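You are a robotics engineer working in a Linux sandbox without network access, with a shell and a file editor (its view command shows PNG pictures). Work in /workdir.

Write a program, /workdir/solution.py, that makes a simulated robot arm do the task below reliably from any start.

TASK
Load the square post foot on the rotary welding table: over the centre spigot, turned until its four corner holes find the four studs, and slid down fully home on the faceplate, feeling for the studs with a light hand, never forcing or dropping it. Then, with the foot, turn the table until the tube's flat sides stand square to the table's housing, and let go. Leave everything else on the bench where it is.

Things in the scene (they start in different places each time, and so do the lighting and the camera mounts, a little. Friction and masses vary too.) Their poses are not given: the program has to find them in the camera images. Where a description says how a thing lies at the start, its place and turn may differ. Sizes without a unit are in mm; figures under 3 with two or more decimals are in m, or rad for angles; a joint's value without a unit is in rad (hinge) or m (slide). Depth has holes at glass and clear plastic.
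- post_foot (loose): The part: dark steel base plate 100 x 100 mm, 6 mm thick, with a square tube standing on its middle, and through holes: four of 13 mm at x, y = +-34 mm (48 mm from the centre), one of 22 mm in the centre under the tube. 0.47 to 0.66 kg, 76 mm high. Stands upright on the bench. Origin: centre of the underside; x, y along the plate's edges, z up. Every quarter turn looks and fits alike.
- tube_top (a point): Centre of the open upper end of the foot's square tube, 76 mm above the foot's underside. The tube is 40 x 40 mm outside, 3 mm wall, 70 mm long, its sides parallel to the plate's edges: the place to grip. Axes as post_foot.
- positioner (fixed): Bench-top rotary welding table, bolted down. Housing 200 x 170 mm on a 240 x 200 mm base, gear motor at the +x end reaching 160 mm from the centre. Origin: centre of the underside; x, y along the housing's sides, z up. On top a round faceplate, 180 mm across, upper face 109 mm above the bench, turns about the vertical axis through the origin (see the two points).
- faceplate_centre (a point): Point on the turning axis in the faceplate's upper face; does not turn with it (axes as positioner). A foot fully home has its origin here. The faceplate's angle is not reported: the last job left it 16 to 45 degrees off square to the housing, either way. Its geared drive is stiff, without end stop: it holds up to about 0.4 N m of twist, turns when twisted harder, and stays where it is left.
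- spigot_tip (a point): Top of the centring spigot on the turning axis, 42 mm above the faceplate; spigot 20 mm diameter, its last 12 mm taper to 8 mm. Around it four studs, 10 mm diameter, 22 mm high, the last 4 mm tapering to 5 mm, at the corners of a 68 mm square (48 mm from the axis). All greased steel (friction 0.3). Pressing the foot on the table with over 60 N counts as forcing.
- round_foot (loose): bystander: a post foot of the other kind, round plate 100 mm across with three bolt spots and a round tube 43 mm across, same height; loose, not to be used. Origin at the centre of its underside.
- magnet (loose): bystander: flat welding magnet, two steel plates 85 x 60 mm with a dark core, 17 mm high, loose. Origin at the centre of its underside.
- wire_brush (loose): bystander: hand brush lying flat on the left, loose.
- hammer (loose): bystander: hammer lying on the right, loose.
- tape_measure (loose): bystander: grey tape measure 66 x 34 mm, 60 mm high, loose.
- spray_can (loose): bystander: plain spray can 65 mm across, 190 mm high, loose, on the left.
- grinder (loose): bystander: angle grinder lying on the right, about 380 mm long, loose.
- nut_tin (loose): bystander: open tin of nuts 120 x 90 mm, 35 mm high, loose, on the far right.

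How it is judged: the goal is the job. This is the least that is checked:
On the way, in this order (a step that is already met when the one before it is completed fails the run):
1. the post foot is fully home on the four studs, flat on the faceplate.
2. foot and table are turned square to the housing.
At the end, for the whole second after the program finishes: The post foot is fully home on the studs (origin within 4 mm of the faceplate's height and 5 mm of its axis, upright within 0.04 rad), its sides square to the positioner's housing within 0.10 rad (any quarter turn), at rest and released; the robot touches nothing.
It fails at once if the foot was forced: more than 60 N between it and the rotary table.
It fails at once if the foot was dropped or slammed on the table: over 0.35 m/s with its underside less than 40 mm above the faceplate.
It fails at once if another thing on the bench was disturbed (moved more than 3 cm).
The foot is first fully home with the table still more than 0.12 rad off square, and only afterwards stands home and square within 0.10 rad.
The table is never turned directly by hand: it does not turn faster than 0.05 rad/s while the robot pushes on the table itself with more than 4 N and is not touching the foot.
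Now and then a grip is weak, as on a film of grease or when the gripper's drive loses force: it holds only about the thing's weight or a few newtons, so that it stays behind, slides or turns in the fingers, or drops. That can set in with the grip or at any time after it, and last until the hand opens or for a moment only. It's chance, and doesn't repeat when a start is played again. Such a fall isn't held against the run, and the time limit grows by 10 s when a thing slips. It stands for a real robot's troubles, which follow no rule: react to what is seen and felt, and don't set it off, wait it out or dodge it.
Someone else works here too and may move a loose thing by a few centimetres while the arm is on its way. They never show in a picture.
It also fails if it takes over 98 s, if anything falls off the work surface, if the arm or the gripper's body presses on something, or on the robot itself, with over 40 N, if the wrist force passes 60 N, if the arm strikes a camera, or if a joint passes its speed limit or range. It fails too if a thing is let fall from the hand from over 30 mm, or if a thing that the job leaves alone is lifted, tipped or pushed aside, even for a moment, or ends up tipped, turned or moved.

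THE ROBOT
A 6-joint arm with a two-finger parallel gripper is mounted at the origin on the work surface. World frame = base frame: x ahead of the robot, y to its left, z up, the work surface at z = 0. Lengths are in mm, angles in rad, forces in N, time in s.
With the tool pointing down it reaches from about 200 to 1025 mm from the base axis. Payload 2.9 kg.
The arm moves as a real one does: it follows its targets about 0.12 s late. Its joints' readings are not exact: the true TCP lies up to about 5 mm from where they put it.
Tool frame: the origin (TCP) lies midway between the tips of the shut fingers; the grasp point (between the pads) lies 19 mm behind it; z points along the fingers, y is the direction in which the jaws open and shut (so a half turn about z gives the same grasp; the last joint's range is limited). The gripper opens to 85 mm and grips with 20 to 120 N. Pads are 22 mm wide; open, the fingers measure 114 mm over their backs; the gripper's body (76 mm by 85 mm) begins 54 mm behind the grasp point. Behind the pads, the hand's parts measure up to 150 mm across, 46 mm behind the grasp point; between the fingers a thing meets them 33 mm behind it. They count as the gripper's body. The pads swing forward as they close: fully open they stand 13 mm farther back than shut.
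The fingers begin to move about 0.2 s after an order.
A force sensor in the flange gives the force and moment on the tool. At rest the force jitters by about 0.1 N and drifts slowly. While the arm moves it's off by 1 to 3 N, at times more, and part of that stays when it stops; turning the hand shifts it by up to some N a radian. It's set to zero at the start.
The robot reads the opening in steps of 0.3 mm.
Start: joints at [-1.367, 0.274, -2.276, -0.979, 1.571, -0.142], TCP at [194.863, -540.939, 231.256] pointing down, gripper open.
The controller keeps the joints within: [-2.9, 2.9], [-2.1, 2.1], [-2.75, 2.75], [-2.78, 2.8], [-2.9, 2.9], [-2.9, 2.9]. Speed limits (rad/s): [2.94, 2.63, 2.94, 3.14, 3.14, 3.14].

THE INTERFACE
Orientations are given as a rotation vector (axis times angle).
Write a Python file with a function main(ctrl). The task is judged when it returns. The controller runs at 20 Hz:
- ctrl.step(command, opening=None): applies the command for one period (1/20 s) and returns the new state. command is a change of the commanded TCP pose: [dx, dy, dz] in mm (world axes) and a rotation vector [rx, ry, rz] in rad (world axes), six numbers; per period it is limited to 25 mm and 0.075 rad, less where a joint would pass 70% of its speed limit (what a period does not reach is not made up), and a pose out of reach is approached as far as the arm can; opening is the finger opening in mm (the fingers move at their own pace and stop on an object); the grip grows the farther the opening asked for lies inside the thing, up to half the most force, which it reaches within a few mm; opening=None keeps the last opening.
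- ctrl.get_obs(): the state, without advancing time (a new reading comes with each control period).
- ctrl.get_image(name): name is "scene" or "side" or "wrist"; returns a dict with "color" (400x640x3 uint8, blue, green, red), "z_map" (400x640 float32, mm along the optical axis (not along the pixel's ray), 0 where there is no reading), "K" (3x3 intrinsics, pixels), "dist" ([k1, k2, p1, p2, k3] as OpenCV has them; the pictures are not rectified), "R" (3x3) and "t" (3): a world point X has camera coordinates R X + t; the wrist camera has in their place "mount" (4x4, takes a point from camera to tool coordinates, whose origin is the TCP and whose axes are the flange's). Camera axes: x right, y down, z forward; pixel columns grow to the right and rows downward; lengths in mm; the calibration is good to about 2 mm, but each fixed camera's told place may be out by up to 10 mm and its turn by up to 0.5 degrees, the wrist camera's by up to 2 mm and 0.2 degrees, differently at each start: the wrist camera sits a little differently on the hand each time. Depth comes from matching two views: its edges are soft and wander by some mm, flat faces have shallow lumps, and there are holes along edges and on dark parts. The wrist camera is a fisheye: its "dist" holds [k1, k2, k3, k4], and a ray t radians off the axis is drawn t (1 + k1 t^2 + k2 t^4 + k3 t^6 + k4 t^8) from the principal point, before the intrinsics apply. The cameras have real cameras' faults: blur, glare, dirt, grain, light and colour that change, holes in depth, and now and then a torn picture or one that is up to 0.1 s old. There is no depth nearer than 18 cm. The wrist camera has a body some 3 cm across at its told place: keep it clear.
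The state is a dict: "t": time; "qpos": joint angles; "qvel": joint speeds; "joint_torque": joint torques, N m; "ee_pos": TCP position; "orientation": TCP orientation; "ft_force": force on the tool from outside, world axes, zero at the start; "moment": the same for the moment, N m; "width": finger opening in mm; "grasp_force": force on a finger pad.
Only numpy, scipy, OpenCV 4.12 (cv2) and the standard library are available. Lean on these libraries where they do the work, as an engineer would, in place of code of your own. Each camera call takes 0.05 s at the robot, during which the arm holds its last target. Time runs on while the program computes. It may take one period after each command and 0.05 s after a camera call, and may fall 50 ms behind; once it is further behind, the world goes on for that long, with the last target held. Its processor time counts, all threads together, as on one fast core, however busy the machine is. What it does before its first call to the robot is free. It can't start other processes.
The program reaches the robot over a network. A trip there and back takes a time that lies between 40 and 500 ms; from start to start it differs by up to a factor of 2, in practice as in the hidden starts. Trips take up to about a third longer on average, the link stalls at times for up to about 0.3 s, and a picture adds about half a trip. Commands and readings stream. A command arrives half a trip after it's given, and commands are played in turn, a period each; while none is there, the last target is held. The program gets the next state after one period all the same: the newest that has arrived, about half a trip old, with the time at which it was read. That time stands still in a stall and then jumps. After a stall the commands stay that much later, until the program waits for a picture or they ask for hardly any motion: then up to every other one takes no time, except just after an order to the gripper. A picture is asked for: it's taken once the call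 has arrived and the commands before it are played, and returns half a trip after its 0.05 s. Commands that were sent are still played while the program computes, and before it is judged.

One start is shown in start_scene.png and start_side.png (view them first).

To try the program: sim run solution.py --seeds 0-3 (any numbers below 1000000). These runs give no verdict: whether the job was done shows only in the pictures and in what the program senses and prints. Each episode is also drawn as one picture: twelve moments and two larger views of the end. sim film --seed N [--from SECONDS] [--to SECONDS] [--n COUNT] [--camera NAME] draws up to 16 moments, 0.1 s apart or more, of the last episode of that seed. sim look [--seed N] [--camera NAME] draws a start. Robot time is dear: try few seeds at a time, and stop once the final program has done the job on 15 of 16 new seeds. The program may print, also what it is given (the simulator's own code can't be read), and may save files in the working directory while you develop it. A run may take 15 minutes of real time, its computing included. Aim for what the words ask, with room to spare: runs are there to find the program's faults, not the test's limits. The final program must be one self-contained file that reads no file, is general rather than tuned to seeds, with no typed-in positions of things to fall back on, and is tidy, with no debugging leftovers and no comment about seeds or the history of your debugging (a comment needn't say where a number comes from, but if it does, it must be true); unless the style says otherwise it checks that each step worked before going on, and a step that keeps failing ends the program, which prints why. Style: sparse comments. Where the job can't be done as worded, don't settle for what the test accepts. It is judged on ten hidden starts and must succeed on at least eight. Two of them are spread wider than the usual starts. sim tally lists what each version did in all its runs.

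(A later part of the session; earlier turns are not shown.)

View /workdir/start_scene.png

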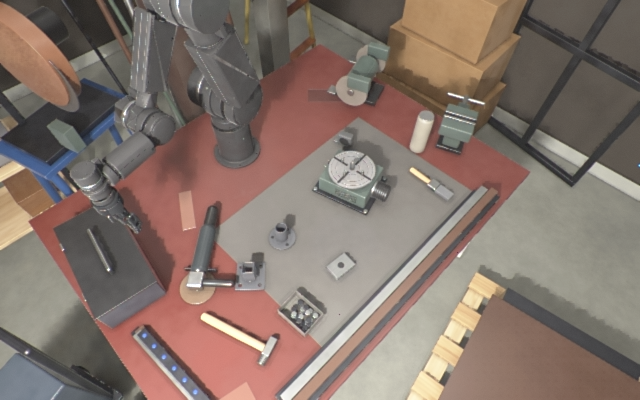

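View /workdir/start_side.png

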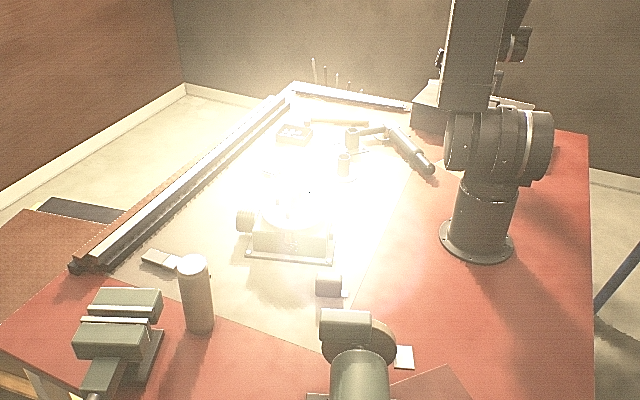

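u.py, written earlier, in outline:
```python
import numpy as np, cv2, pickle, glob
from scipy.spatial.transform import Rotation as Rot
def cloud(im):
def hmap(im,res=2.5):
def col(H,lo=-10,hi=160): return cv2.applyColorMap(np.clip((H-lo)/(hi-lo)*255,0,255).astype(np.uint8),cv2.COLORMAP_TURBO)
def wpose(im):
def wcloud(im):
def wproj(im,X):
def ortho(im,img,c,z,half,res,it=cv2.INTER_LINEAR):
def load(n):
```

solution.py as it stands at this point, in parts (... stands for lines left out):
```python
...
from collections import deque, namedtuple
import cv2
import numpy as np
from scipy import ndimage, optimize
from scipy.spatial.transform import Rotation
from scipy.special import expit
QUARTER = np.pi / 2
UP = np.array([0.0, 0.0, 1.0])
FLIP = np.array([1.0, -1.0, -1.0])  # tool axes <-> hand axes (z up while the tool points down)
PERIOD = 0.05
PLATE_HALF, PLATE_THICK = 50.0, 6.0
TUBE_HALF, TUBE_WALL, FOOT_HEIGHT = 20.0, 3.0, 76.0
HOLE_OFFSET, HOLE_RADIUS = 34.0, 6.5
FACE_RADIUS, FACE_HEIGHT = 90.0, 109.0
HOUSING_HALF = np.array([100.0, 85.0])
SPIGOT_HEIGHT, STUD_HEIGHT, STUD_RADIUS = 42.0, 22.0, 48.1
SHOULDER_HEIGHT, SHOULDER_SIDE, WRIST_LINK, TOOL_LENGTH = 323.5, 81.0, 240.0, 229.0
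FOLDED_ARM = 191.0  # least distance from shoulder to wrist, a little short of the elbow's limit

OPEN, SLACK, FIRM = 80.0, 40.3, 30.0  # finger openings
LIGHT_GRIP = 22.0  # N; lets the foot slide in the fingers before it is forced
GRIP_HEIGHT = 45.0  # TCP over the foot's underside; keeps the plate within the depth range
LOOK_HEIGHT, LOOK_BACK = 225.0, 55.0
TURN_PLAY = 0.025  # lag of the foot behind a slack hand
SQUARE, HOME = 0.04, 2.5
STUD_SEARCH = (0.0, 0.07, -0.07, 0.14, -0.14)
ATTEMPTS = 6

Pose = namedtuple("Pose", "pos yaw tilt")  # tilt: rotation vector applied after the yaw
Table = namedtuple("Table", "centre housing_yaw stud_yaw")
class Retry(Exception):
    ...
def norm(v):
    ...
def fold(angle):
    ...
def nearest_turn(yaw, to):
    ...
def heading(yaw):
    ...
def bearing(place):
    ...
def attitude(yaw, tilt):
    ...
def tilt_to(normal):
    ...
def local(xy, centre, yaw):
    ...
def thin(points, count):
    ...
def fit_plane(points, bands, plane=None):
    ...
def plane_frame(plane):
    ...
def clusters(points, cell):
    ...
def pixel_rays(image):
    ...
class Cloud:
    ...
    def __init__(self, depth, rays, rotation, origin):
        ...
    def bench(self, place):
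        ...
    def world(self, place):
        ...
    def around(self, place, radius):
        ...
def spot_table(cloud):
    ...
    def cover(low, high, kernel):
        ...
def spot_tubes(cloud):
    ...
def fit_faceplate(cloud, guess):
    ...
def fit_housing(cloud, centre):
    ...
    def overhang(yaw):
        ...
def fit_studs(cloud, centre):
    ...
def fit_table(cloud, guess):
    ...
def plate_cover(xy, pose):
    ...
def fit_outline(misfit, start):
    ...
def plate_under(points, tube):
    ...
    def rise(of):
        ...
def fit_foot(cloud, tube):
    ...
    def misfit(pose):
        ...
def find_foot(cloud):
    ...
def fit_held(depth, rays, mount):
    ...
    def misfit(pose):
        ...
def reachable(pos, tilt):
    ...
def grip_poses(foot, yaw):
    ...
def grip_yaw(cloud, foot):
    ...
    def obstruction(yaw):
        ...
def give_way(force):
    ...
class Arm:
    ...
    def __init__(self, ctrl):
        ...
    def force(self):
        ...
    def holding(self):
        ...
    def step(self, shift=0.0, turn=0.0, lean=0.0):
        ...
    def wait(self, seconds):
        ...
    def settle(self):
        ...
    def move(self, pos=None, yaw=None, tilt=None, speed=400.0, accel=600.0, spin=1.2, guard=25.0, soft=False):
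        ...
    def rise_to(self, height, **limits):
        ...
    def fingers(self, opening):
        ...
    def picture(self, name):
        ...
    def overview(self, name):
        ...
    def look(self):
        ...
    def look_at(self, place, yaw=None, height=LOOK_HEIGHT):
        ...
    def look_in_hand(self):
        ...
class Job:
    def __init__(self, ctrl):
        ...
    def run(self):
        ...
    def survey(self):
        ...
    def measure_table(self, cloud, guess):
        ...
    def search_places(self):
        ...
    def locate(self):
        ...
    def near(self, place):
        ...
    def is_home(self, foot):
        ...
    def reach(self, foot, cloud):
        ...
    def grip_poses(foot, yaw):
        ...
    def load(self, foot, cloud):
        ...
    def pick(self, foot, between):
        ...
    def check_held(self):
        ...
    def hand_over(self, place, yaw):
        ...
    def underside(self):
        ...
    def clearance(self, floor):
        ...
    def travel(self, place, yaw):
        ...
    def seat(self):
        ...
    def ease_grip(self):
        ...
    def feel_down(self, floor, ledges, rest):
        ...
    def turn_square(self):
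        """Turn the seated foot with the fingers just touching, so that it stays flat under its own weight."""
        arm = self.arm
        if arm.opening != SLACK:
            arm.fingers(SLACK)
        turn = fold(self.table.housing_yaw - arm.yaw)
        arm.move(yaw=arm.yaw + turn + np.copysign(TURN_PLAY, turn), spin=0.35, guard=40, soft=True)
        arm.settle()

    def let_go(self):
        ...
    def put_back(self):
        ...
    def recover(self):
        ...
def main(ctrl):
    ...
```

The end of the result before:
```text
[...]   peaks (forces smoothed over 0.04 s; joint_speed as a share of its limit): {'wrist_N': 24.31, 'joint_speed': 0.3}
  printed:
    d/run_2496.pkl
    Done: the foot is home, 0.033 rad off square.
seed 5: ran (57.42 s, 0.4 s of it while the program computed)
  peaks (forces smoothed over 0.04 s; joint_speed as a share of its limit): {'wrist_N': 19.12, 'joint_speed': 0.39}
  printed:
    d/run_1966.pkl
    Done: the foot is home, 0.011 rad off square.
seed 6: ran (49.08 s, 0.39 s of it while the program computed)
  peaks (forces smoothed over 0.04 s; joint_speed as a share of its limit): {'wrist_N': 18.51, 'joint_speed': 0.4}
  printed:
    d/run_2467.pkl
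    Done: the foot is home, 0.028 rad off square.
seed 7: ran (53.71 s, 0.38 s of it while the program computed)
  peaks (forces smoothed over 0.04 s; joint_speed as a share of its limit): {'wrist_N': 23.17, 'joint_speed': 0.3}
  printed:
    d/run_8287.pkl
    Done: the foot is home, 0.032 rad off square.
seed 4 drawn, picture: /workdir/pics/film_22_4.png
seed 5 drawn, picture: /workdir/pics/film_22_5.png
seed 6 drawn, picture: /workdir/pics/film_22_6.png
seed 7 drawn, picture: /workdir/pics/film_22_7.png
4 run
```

```bash
cd /workdir; cat > plot.py <<'E'
from u import *
import sys
rows=[]
for n in sys.argv[1:]:
    log,pics=load(int(n)); W,H=1800,300; im=np.full((H,W,3),255,np.uint8)
    t=np.array([l[3]['t'] for l in log]); F=np.array([l[3]['ft_force'] for l in log]); T=max(60,t[-1])
    def line(v,lo,hi,c): cv2.polylines(im,[np.c_[t/T*W,H-(v-lo)/(hi-lo)*H].astype(np.int32)],False,c,1)
    for f in range(-20,41,10): y=int(H-(f+25)/70*H); cv2.line(im,(0,y),(W,y),(220,220,220)); cv2.putText(im,str(f),(0,y),0,.4,(0,0,0))
    for s in range(0,int(T),5): cv2.putText(im,str(s),(int(s/T*W),H-2),0,.4,(0,0,0))
    for k,c in enumerate([(0,0,255),(0,160,0),(255,0,0)]): line(F[:,k],-25,45,c)
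    line(np.array([l[3]['ee_pos'][2] for l in log]),0,280,(0,0,0)); line(np.array([l[3]['grasp_force'] for l in log])/2,-25,45,(200,0,200)); line(np.array([l[3]['moment'][2] for l in log])*20,-25,45,(0,170,220))
    for p in pics: x=int(p['obs']['t']/T*W); cv2.line(im,(x,0),(x,12),(0,0,0),2)
    cv2.putText(im,n,(40,30),0,.6,(0,0,0)); rows.append(im)
cv2.imwrite('a.png',np.vstack(rows))
E
python3 plot.py 2496 1966 2467 8287; cat > t6.py <<'E'
from solution import *
from u import load,wpose
import sys
for n in sys.argv[1:]:
  log,pics=load(int(n)); rays=pixel_rays(pics[1]); print(n)
  for p in pics:
    if p['name']!='wrist': continue
    T=wpose(p); c=Cloud(p['z_map'],rays,T[:3,:3],T[:3,3]); a=find_foot(c); b=fit_held(p['z_map'],rays,p['mount']); R=Rotation.from_rotvec(p['obs']['orientation']).as_matrix()
    try: tb=fit_table(c,p['obs']['ee_pos']+55*R[:,0]); tb=(tb.centre,round(fold(tb[1]),3),round(tb[2],3))
    except Retry: tb=''
    print('%.1f'%p['obs']['t'],p['obs']['ee_pos'],'%.3f'%fold(bearing(R[:,0])),a and ('foot',a.pos,round(fold(a.yaw),3),a.tilt) or '',b and ('held',b.pos,round(b.yaw,3),b.tilt) or '',tb)
E
python3 t6.py 2496 1966 2467 8287 | sed 's/np.float64//g;s/array//g'
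```

View /workdir/a.png

View /workdir/pics/film_22_5.png

```text
2496
4.5 [525.23 107.49 225.47] 0.203 ('foot', ([ 549.02, -144.42,   -0.06]), (0.161), ([0., 0., 0.]))  (([591.36, 115.09, 108.63]), (-0.303), (0.591))
6.6 [545.74  84.1  225.49] 0.591   (([591.46, 115.17, 108.52]), (-0.307), (0.591))
9.2 [ 526.48 -258.28  225.44] -0.456 ('foot', ([ 549.25, -147.87,   -0.66]), (0.151), ([0., 0., 0.]))  
12.4 [ 549.47 -147.97  120.7 ] 0.153 ('foot', ([ 549.67, -146.  ,   -1.36]), (0.151), ([0., 0., 0.]))  
14.5 [ 549.93 -146.41   44.59] 0.151  ('held', ([ -0.11,   0.78, -45.28]), (-0.0), ([0., 0., 0.])) 
16.8 [ 550.11 -146.42   60.72] 0.151  ('held', ([  0.28,   0.07, -44.44]), (0.002), ([0., 0., 0.])) 
20.5 [591.38 114.34 230.04] 0.590  ('held', ([  0.44,   0.05, -47.55]), (-0.005), ([0., 0., 0.])) 
41.4 [591.16 114.57 156.12] 0.591  ('held', ([  0.02,  -0.13, -47.52]), (-0.002), ([0., 0., 0.])) 
51.7 [578.09  63.8  260.43] -0.281 ('foot', ([591.03, 115.03, 108.47]), (-0.338), ([0., 0., 0.]))  (([590.54, 115.45, 108.75]), (-0.301), (-0.361))
1966
4.3 [483.6  111.84 225.46] 0.228   (([540.66, 131.03, 109.49]), (-0.163), (0.172))
5.9 [486.46 121.6  225.5 ] 0.173   (([540.74, 131.07, 109.46]), (-0.161), (0.172))
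8.6 [ 349.01 -203.11  225.43] -0.527 ('foot', ([ 374.96, -207.7 ,    0.77]), (-0.513), ([0., 0., 0.]))  
11.3 [ 378.28 -210.19  124.33] -0.514 ('foot', ([ 375.58, -207.37,   -0.05]), (-0.514), ([0., 0., 0.]))  
13.5 [ 379.24 -209.89   48.31] -0.514  ('held', ([ -0.96,   0.89, -48.76]), (0.002), ([-0.  , -0.08,  0.  ])) 
15.8 [ 379.75 -209.74   64.58] -0.515  ('held', ([ -0.57,  -1.05, -48.29]), (-0.002), ([-0.  , -0.08,  0.  ])) 
20.0 [544.92 131.9  230.79] 0.171  ('held', ([ -1.02,  -1.03, -48.26]), (-0.0), ([-0.  , -0.08,  0.  ])) 
41.3 [545.55 132.57 157.17] 0.174  ('held', ([ -1.17,  -1.08, -48.08]), (-0.003), ([-0.  , -0.07,  0.  ])) 
45.0 [486.94 121.28 256.42] 0.172 ('foot', ([540.45, 130.09, 109.35]), (0.166), ([0., 0., 0.]))  (([540.13, 130.88, 109.59]), (-0.163), (0.18))
47.1 [540.33 129.73 229.44] 0.166 ('foot', ([541.25, 130.68, 109.42]), (0.164), ([0., 0., 0.]))  (([540.96, 131.44, 109.79]), (-0.165), (0.168))
49.2 [541.46 130.46 155.22] 0.164  ('held', ([ -0.89,   0.49, -45.85]), (0.003), ([0., 0., 0.])) 
56.1 [487.84 140.43 256.82] -0.187 ('foot', ([540.35, 129.07, 109.72]), (-0.15), ([0., 0., 0.]))  (([540.35, 130.3 , 109.83]), (-0.161), (-0.123))
2467
4.8 [452.52 236.82 225.44] 0.483   (([503.65, 259.22, 111.01]), (-0.099), (-0.395))
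6.9 [482.53 208.11 225.53] -0.395   (([504.03, 259.64, 110.86]), (-0.098), (-0.393))
10.1 [ 507.11 -268.79  225.47] -0.487 ('foot', ([ 554.46, -303.61,    1.51]), (0.084), ([0., 0., 0.]))  
12.4 [ 554.27 -304.01  122.61] 0.083 ('foot', ([ 555.34, -303.4 ,    1.87]), (0.087), ([0., 0., 0.]))  
14.6 [ 555.4  -303.65   47.45] 0.088  ('held', ([ -0.16,   0.83, -45.52]), (0.002), ([0., 0., 0.])) 
16.9 [ 555.83 -303.86   63.73] 0.088  ('held', ([ -0.83,  -0.87, -46.04]), (0.003), ([0., 0., 0.])) 
21.7 [503.84 260.01 232.27] -0.394  ('held', ([ -0.95,  -0.9 , -46.04]), (0.003), ([0., 0., 0.])) 
42.4 [503.68 260.37 157.03] -0.393  ('held', ([ -1.11,  -1.03, -45.81]), (0.004), ([0., 0., 0.])) 
47.7 [500.1  204.78 256.18] -0.073 ('foot', ([504.54, 259.6 , 110.72]), (-0.126), ([0., 0., 0.]))  (([503.54, 259.97, 111.1 ]), (-0.099), (-0.137))
8287
5.0 [455.28 298.22 225.47] 0.580   (([510.09, 317.84, 110.66]), (-0.199), (0.38))
7.0 [459.12 297.08 225.53] 0.380   (([510.15, 317.96, 110.62]), (-0.201), (0.381))
9.9 [ 409.85 -183.86  225.36] -0.421 ('foot', ([ 464.33, -219.78,    1.73]), (-0.106), ([0., 0., 0.]))  
12.5 [ 464.35 -220.07  123.02] -0.106 ('foot', ([ 465.01, -219.3 ,    1.41]), (-0.117), ([0., 0., 0.]))  
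14.6 [ 465.11 -219.65   47.09] -0.117  ('held', ([ -0.36,   0.56, -45.8 ]), (0.003), ([0., 0., 0.])) 
16.8 [ 465.41 -219.74   63.35] -0.117  ('held', ([ -0.78,   0.59, -46.06]), (-0.002), ([0., 0., 0.])) 
21.4 [511.42 316.91 232.12] 0.380  ('held', ([ -0.91,   0.66, -46.06]), (-0.005), ([0., 0., 0.])) 
42.6 [511.14 317.47 156.08] 0.381  ('held', ([ -0.49,   0.25, -45.49]), (0.003), ([0., 0., 0.])) 
52.4 [456.68 330.25 258.54] -0.225 ('foot', ([509.96, 316.7 , 110.77]), (-0.169), ([0., 0., 0.]))  (([510.34, 318.05, 111.04]), (-0.198), (-0.147))
```

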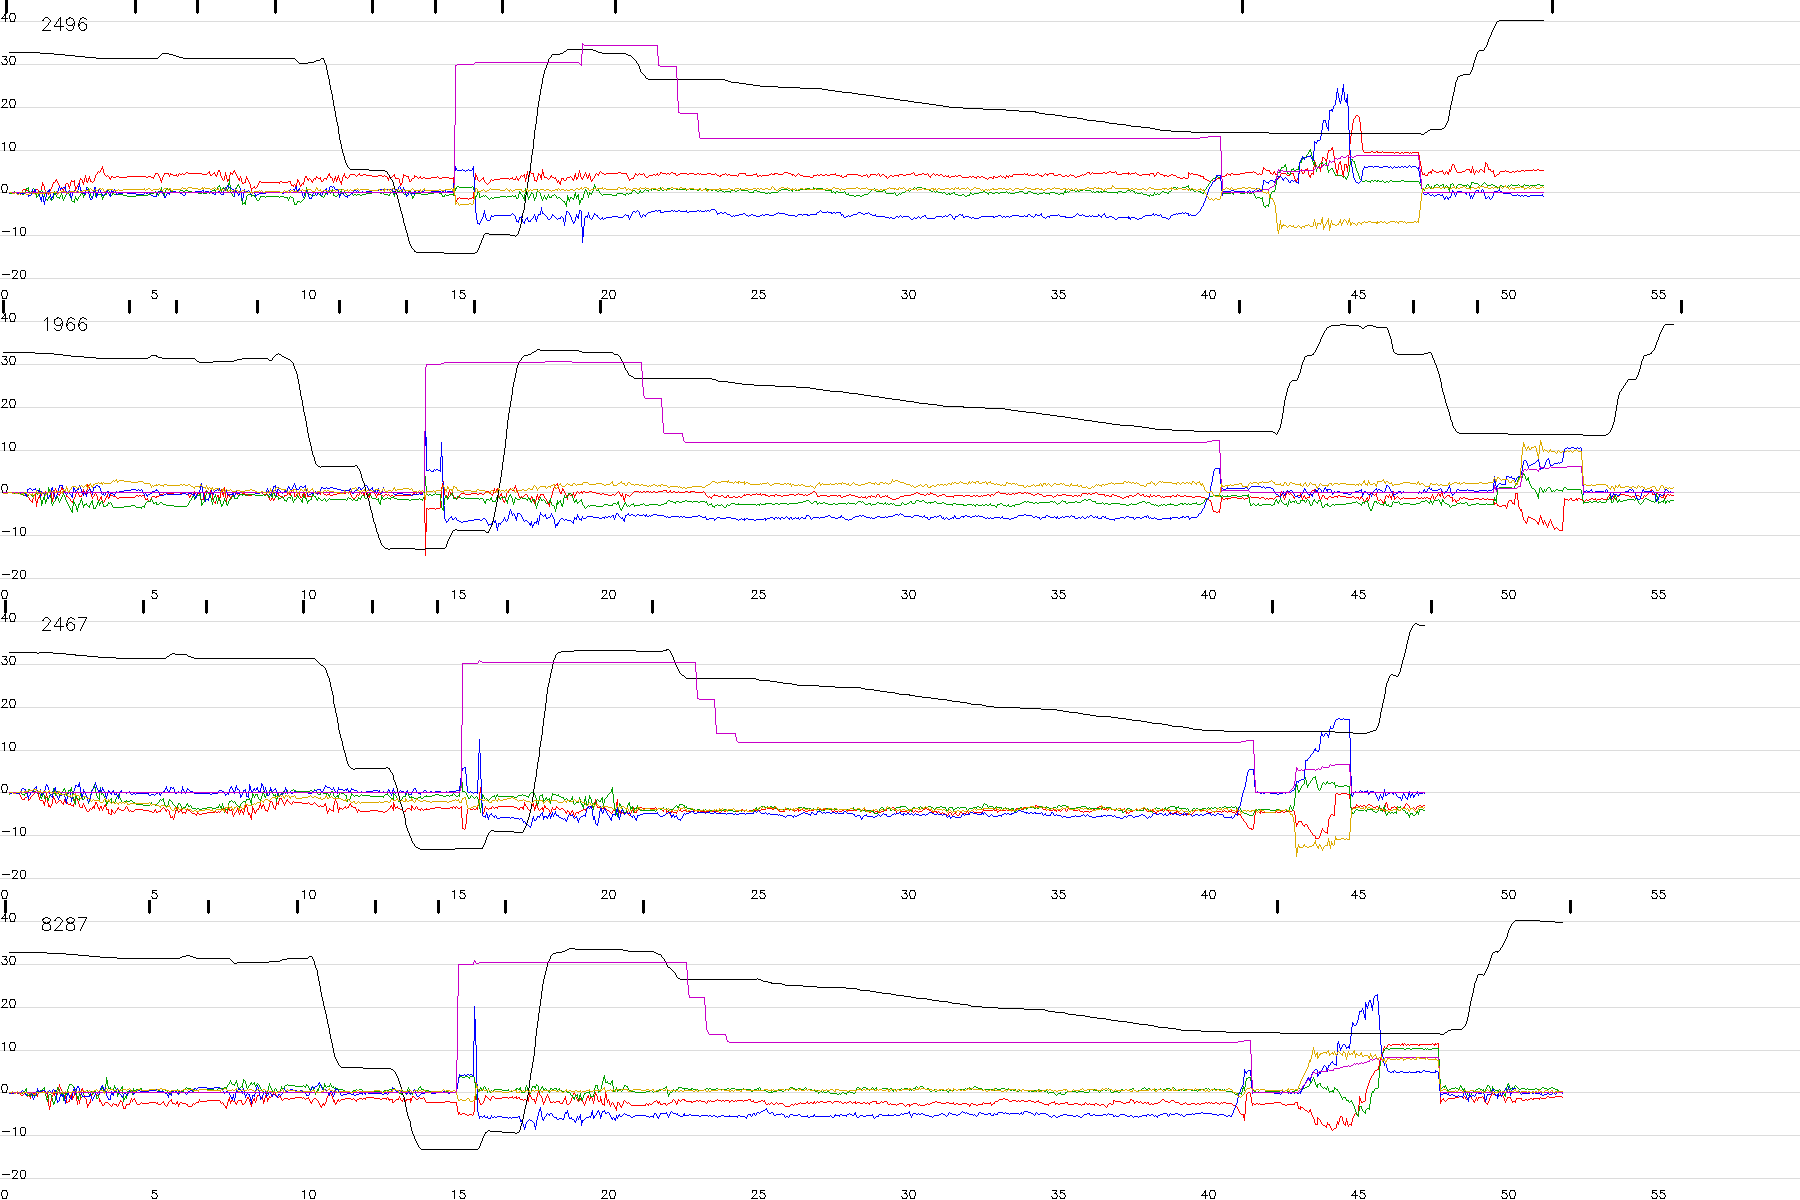

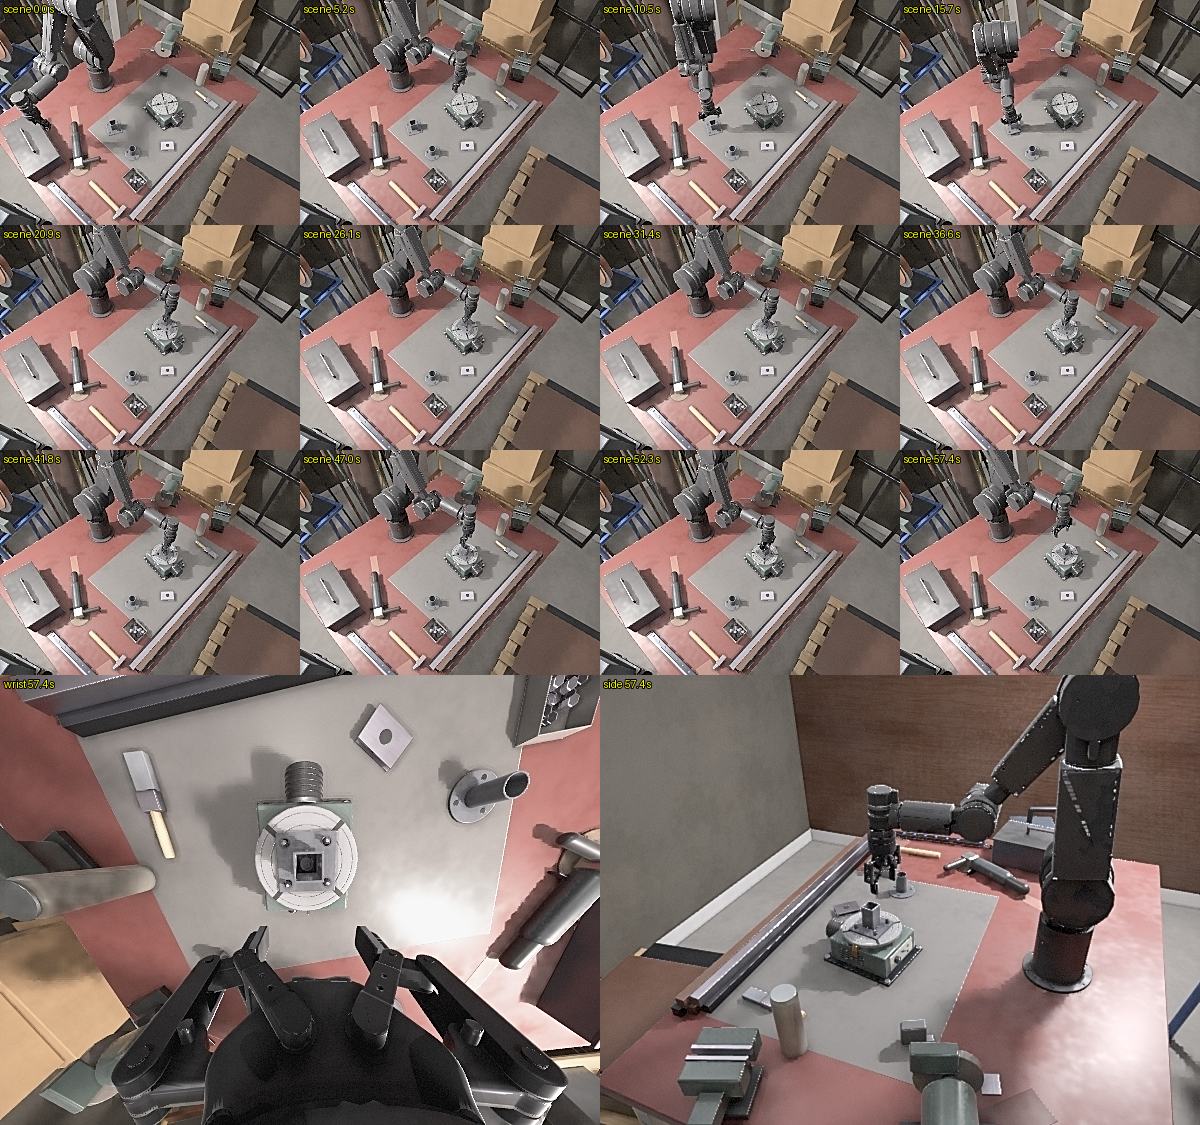

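```bash
cd /workdir; python3 - <<'E'
s=open('solution.py').read()
s=s.replace("TURN_PLAY = 0.025","TURN_PLAY = 0.05")
s=s.replace("""        turn = fold(self.table.housing_yaw - arm.yaw)
""","""        arm.rise_to(arm.pos[2] + 2, speed=8)  # takes the arm's weight off the foot
        turn = fold(self.table.housing_yaw - arm.yaw)
""")
open('solution.py','w').write(s)
E
cat > inj.py <<'E'

_m0 = main
def main(ctrl):
    import json, zlib
    st={'mode':None,'n':0,'done':False}; job=Job(ctrl)
    gi=ctrl.get_image; stp=ctrl.step
    def get_image(n):
        im=gi(n)
        if st['mode'] is None: st['mode']=json.load(open('modes.json')).get('%04d'%(zlib.crc32(im['t'].tobytes())%10000),['none']); print('INJECT',st['mode'])
        return im
    def step(c,opening=None):
        m=st['mode']
        if m and not st['done'] and job.held is not None:
            p=job.arm.obs['ee_pos']; d=norm(p[:2]-job.table.centre[:2])
            if (m[0]=='drop' and d<m[1] and p[2]>200) or (m[0]=='dropz' and d<10 and p[2]<m[1]) or (m[0]=='slide' and p[2]>m[1]):
                st['done']=True; st['n']=m[2]; print('drop at',job.arm.obs['t'],p)
        if st['n']>0: st['n']-=1; opening=41.0
        return stp(c,opening)
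    ctrl.get_image=get_image; ctrl.step=step
    mt=job.measure_table
    def measure(*a):
        t=mt(*a); m=st['mode']
        if m[0]=='err': t=t._replace(centre=t.centre+[m[1],m[2],0],stud_yaw=t.stud_yaw+m[3])
        return t
    job.measure_table=measure
    job.run()
E
echo '{"2496":["err",0,0,0.13],"1966":["drop",230,12],"2467":["err",3,-3,0.04],"8287":["dropz",190,12]}' > modes.json
cat solution.py inj.py hook.py > dev.py; sim run dev.py --seeds 4-7;python3 plot.py 2496 1966 2467 8287
```

View /workdir/a.png

```text
seed 4: ran (75.18 s, 0.28 s of it while the program computed)
  peaks (forces smoothed over 0.04 s; joint_speed as a share of its limit): {'wrist_N': 30.68, 'joint_speed': 0.31}
  printed:
    d/run_2496.pkl
    INJECT ['err', 0, 0, 0.13]
    Done: the foot is home, 0.001 rad off square.
seed 5: ran (85.08 s, 1.46 s of it while the program computed)
  peaks (forces smoothed over 0.04 s; joint_speed as a share of its limit): {'wrist_N': 18.89, 'joint_speed': 0.39}
  printed:
    d/run_1966.pkl
    INJECT ['drop', 230, 12]
    drop at 18.4583 [490.06717598 -72.50517949 232.79921896]
    At 20 s: the foot is not to be seen between the fingers.
    At 39 s: the square foot is nowhere to be seen standing.
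    At 55 s: the square foot is nowhere to be seen standing.
    At 73 s: the square foot is nowhere to be seen standing.
    Traceback (most recent call last):
      File "/workdir/dev.py", line 823, in main
        try: _main(Spy())
             ~~~~~^^^^^^^
      File "/workdir/dev.py", line 806, in main
        job.run()
        ~~~~~~~^^
      File "/workdir/dev.py", line 517, in run
        foot, cloud = self.locate()
                      ~~~~~~~~~~~^^
      File "/workdir/dev.py", line 571, in locate
        cloud = self.arm.look_at(place, self.arm.yaw if on_table and self.near(place) else None,
      File "/workdir/dev.py", line 491, in look_at
        return self.look()
               ~~~~~~~~~^^
      File "/workdir/dev.py", line 479, in look
        image, rays = self.picture("wrist")
                      ~~~~~~~~~~~~^^^^^^^^^
      File "/workdir/dev.py", line 467, in picture
        image = self.ctrl.get_image(name)
      File "/workdir/dev.py", line 788, in get_image
        im=gi(n)
      File "/workdir/dev.py", line 822, in get_image
        s.put(dict(im,obs=ctrl.get_obs(),name=n)); return im
        ~~~~~^^^^^^^^^^^^^^^^^^^^^^^^^^^^^^^^^^^^
      File "/workdir/dev.py", line 814, in put
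        if s.f: pickle.dump(x,s.f); s.f.flush()
                ~~~~~~~~~~~^^^^^^^
    OSError: [Errno 27] File too large
seed 6: stopped at 98.01 s: out of time (98.01 s, 0.33 s of it while the program computed)
  peaks (forces smoothed over 0.04 s; joint_speed as a share of its limit): {'wrist_N': 30.26, 'joint_speed': 0.4}
  printed:
    d/run_2467.pkl
    INJECT ['err', 3, -3, 0.04]
seed 7: ran (53.59 s, 0.28 s of it while the program computed)
  peaks (forces smoothed over 0.04 s; joint_speed as a share of its limit): {'wrist_N': 21.43, 'joint_speed': 0.3}
  printed:
    d/run_8287.pkl
    INJECT ['dropz', 190, 12]
    drop at 30.2667 [511.00719734 317.21219258 189.83444108]
    Done: the foot is home, 0.002 rad off square.
seed 4 drawn, picture: /workdir/pics/film_26_4.png
seed 5 drawn, picture: /workdir/pics/film_26_5.png
seed 6 drawn, picture: /workdir/pics/film_26_6.png
seed 7 drawn, picture: /workdir/pics/film_26_7.png
4 run
```

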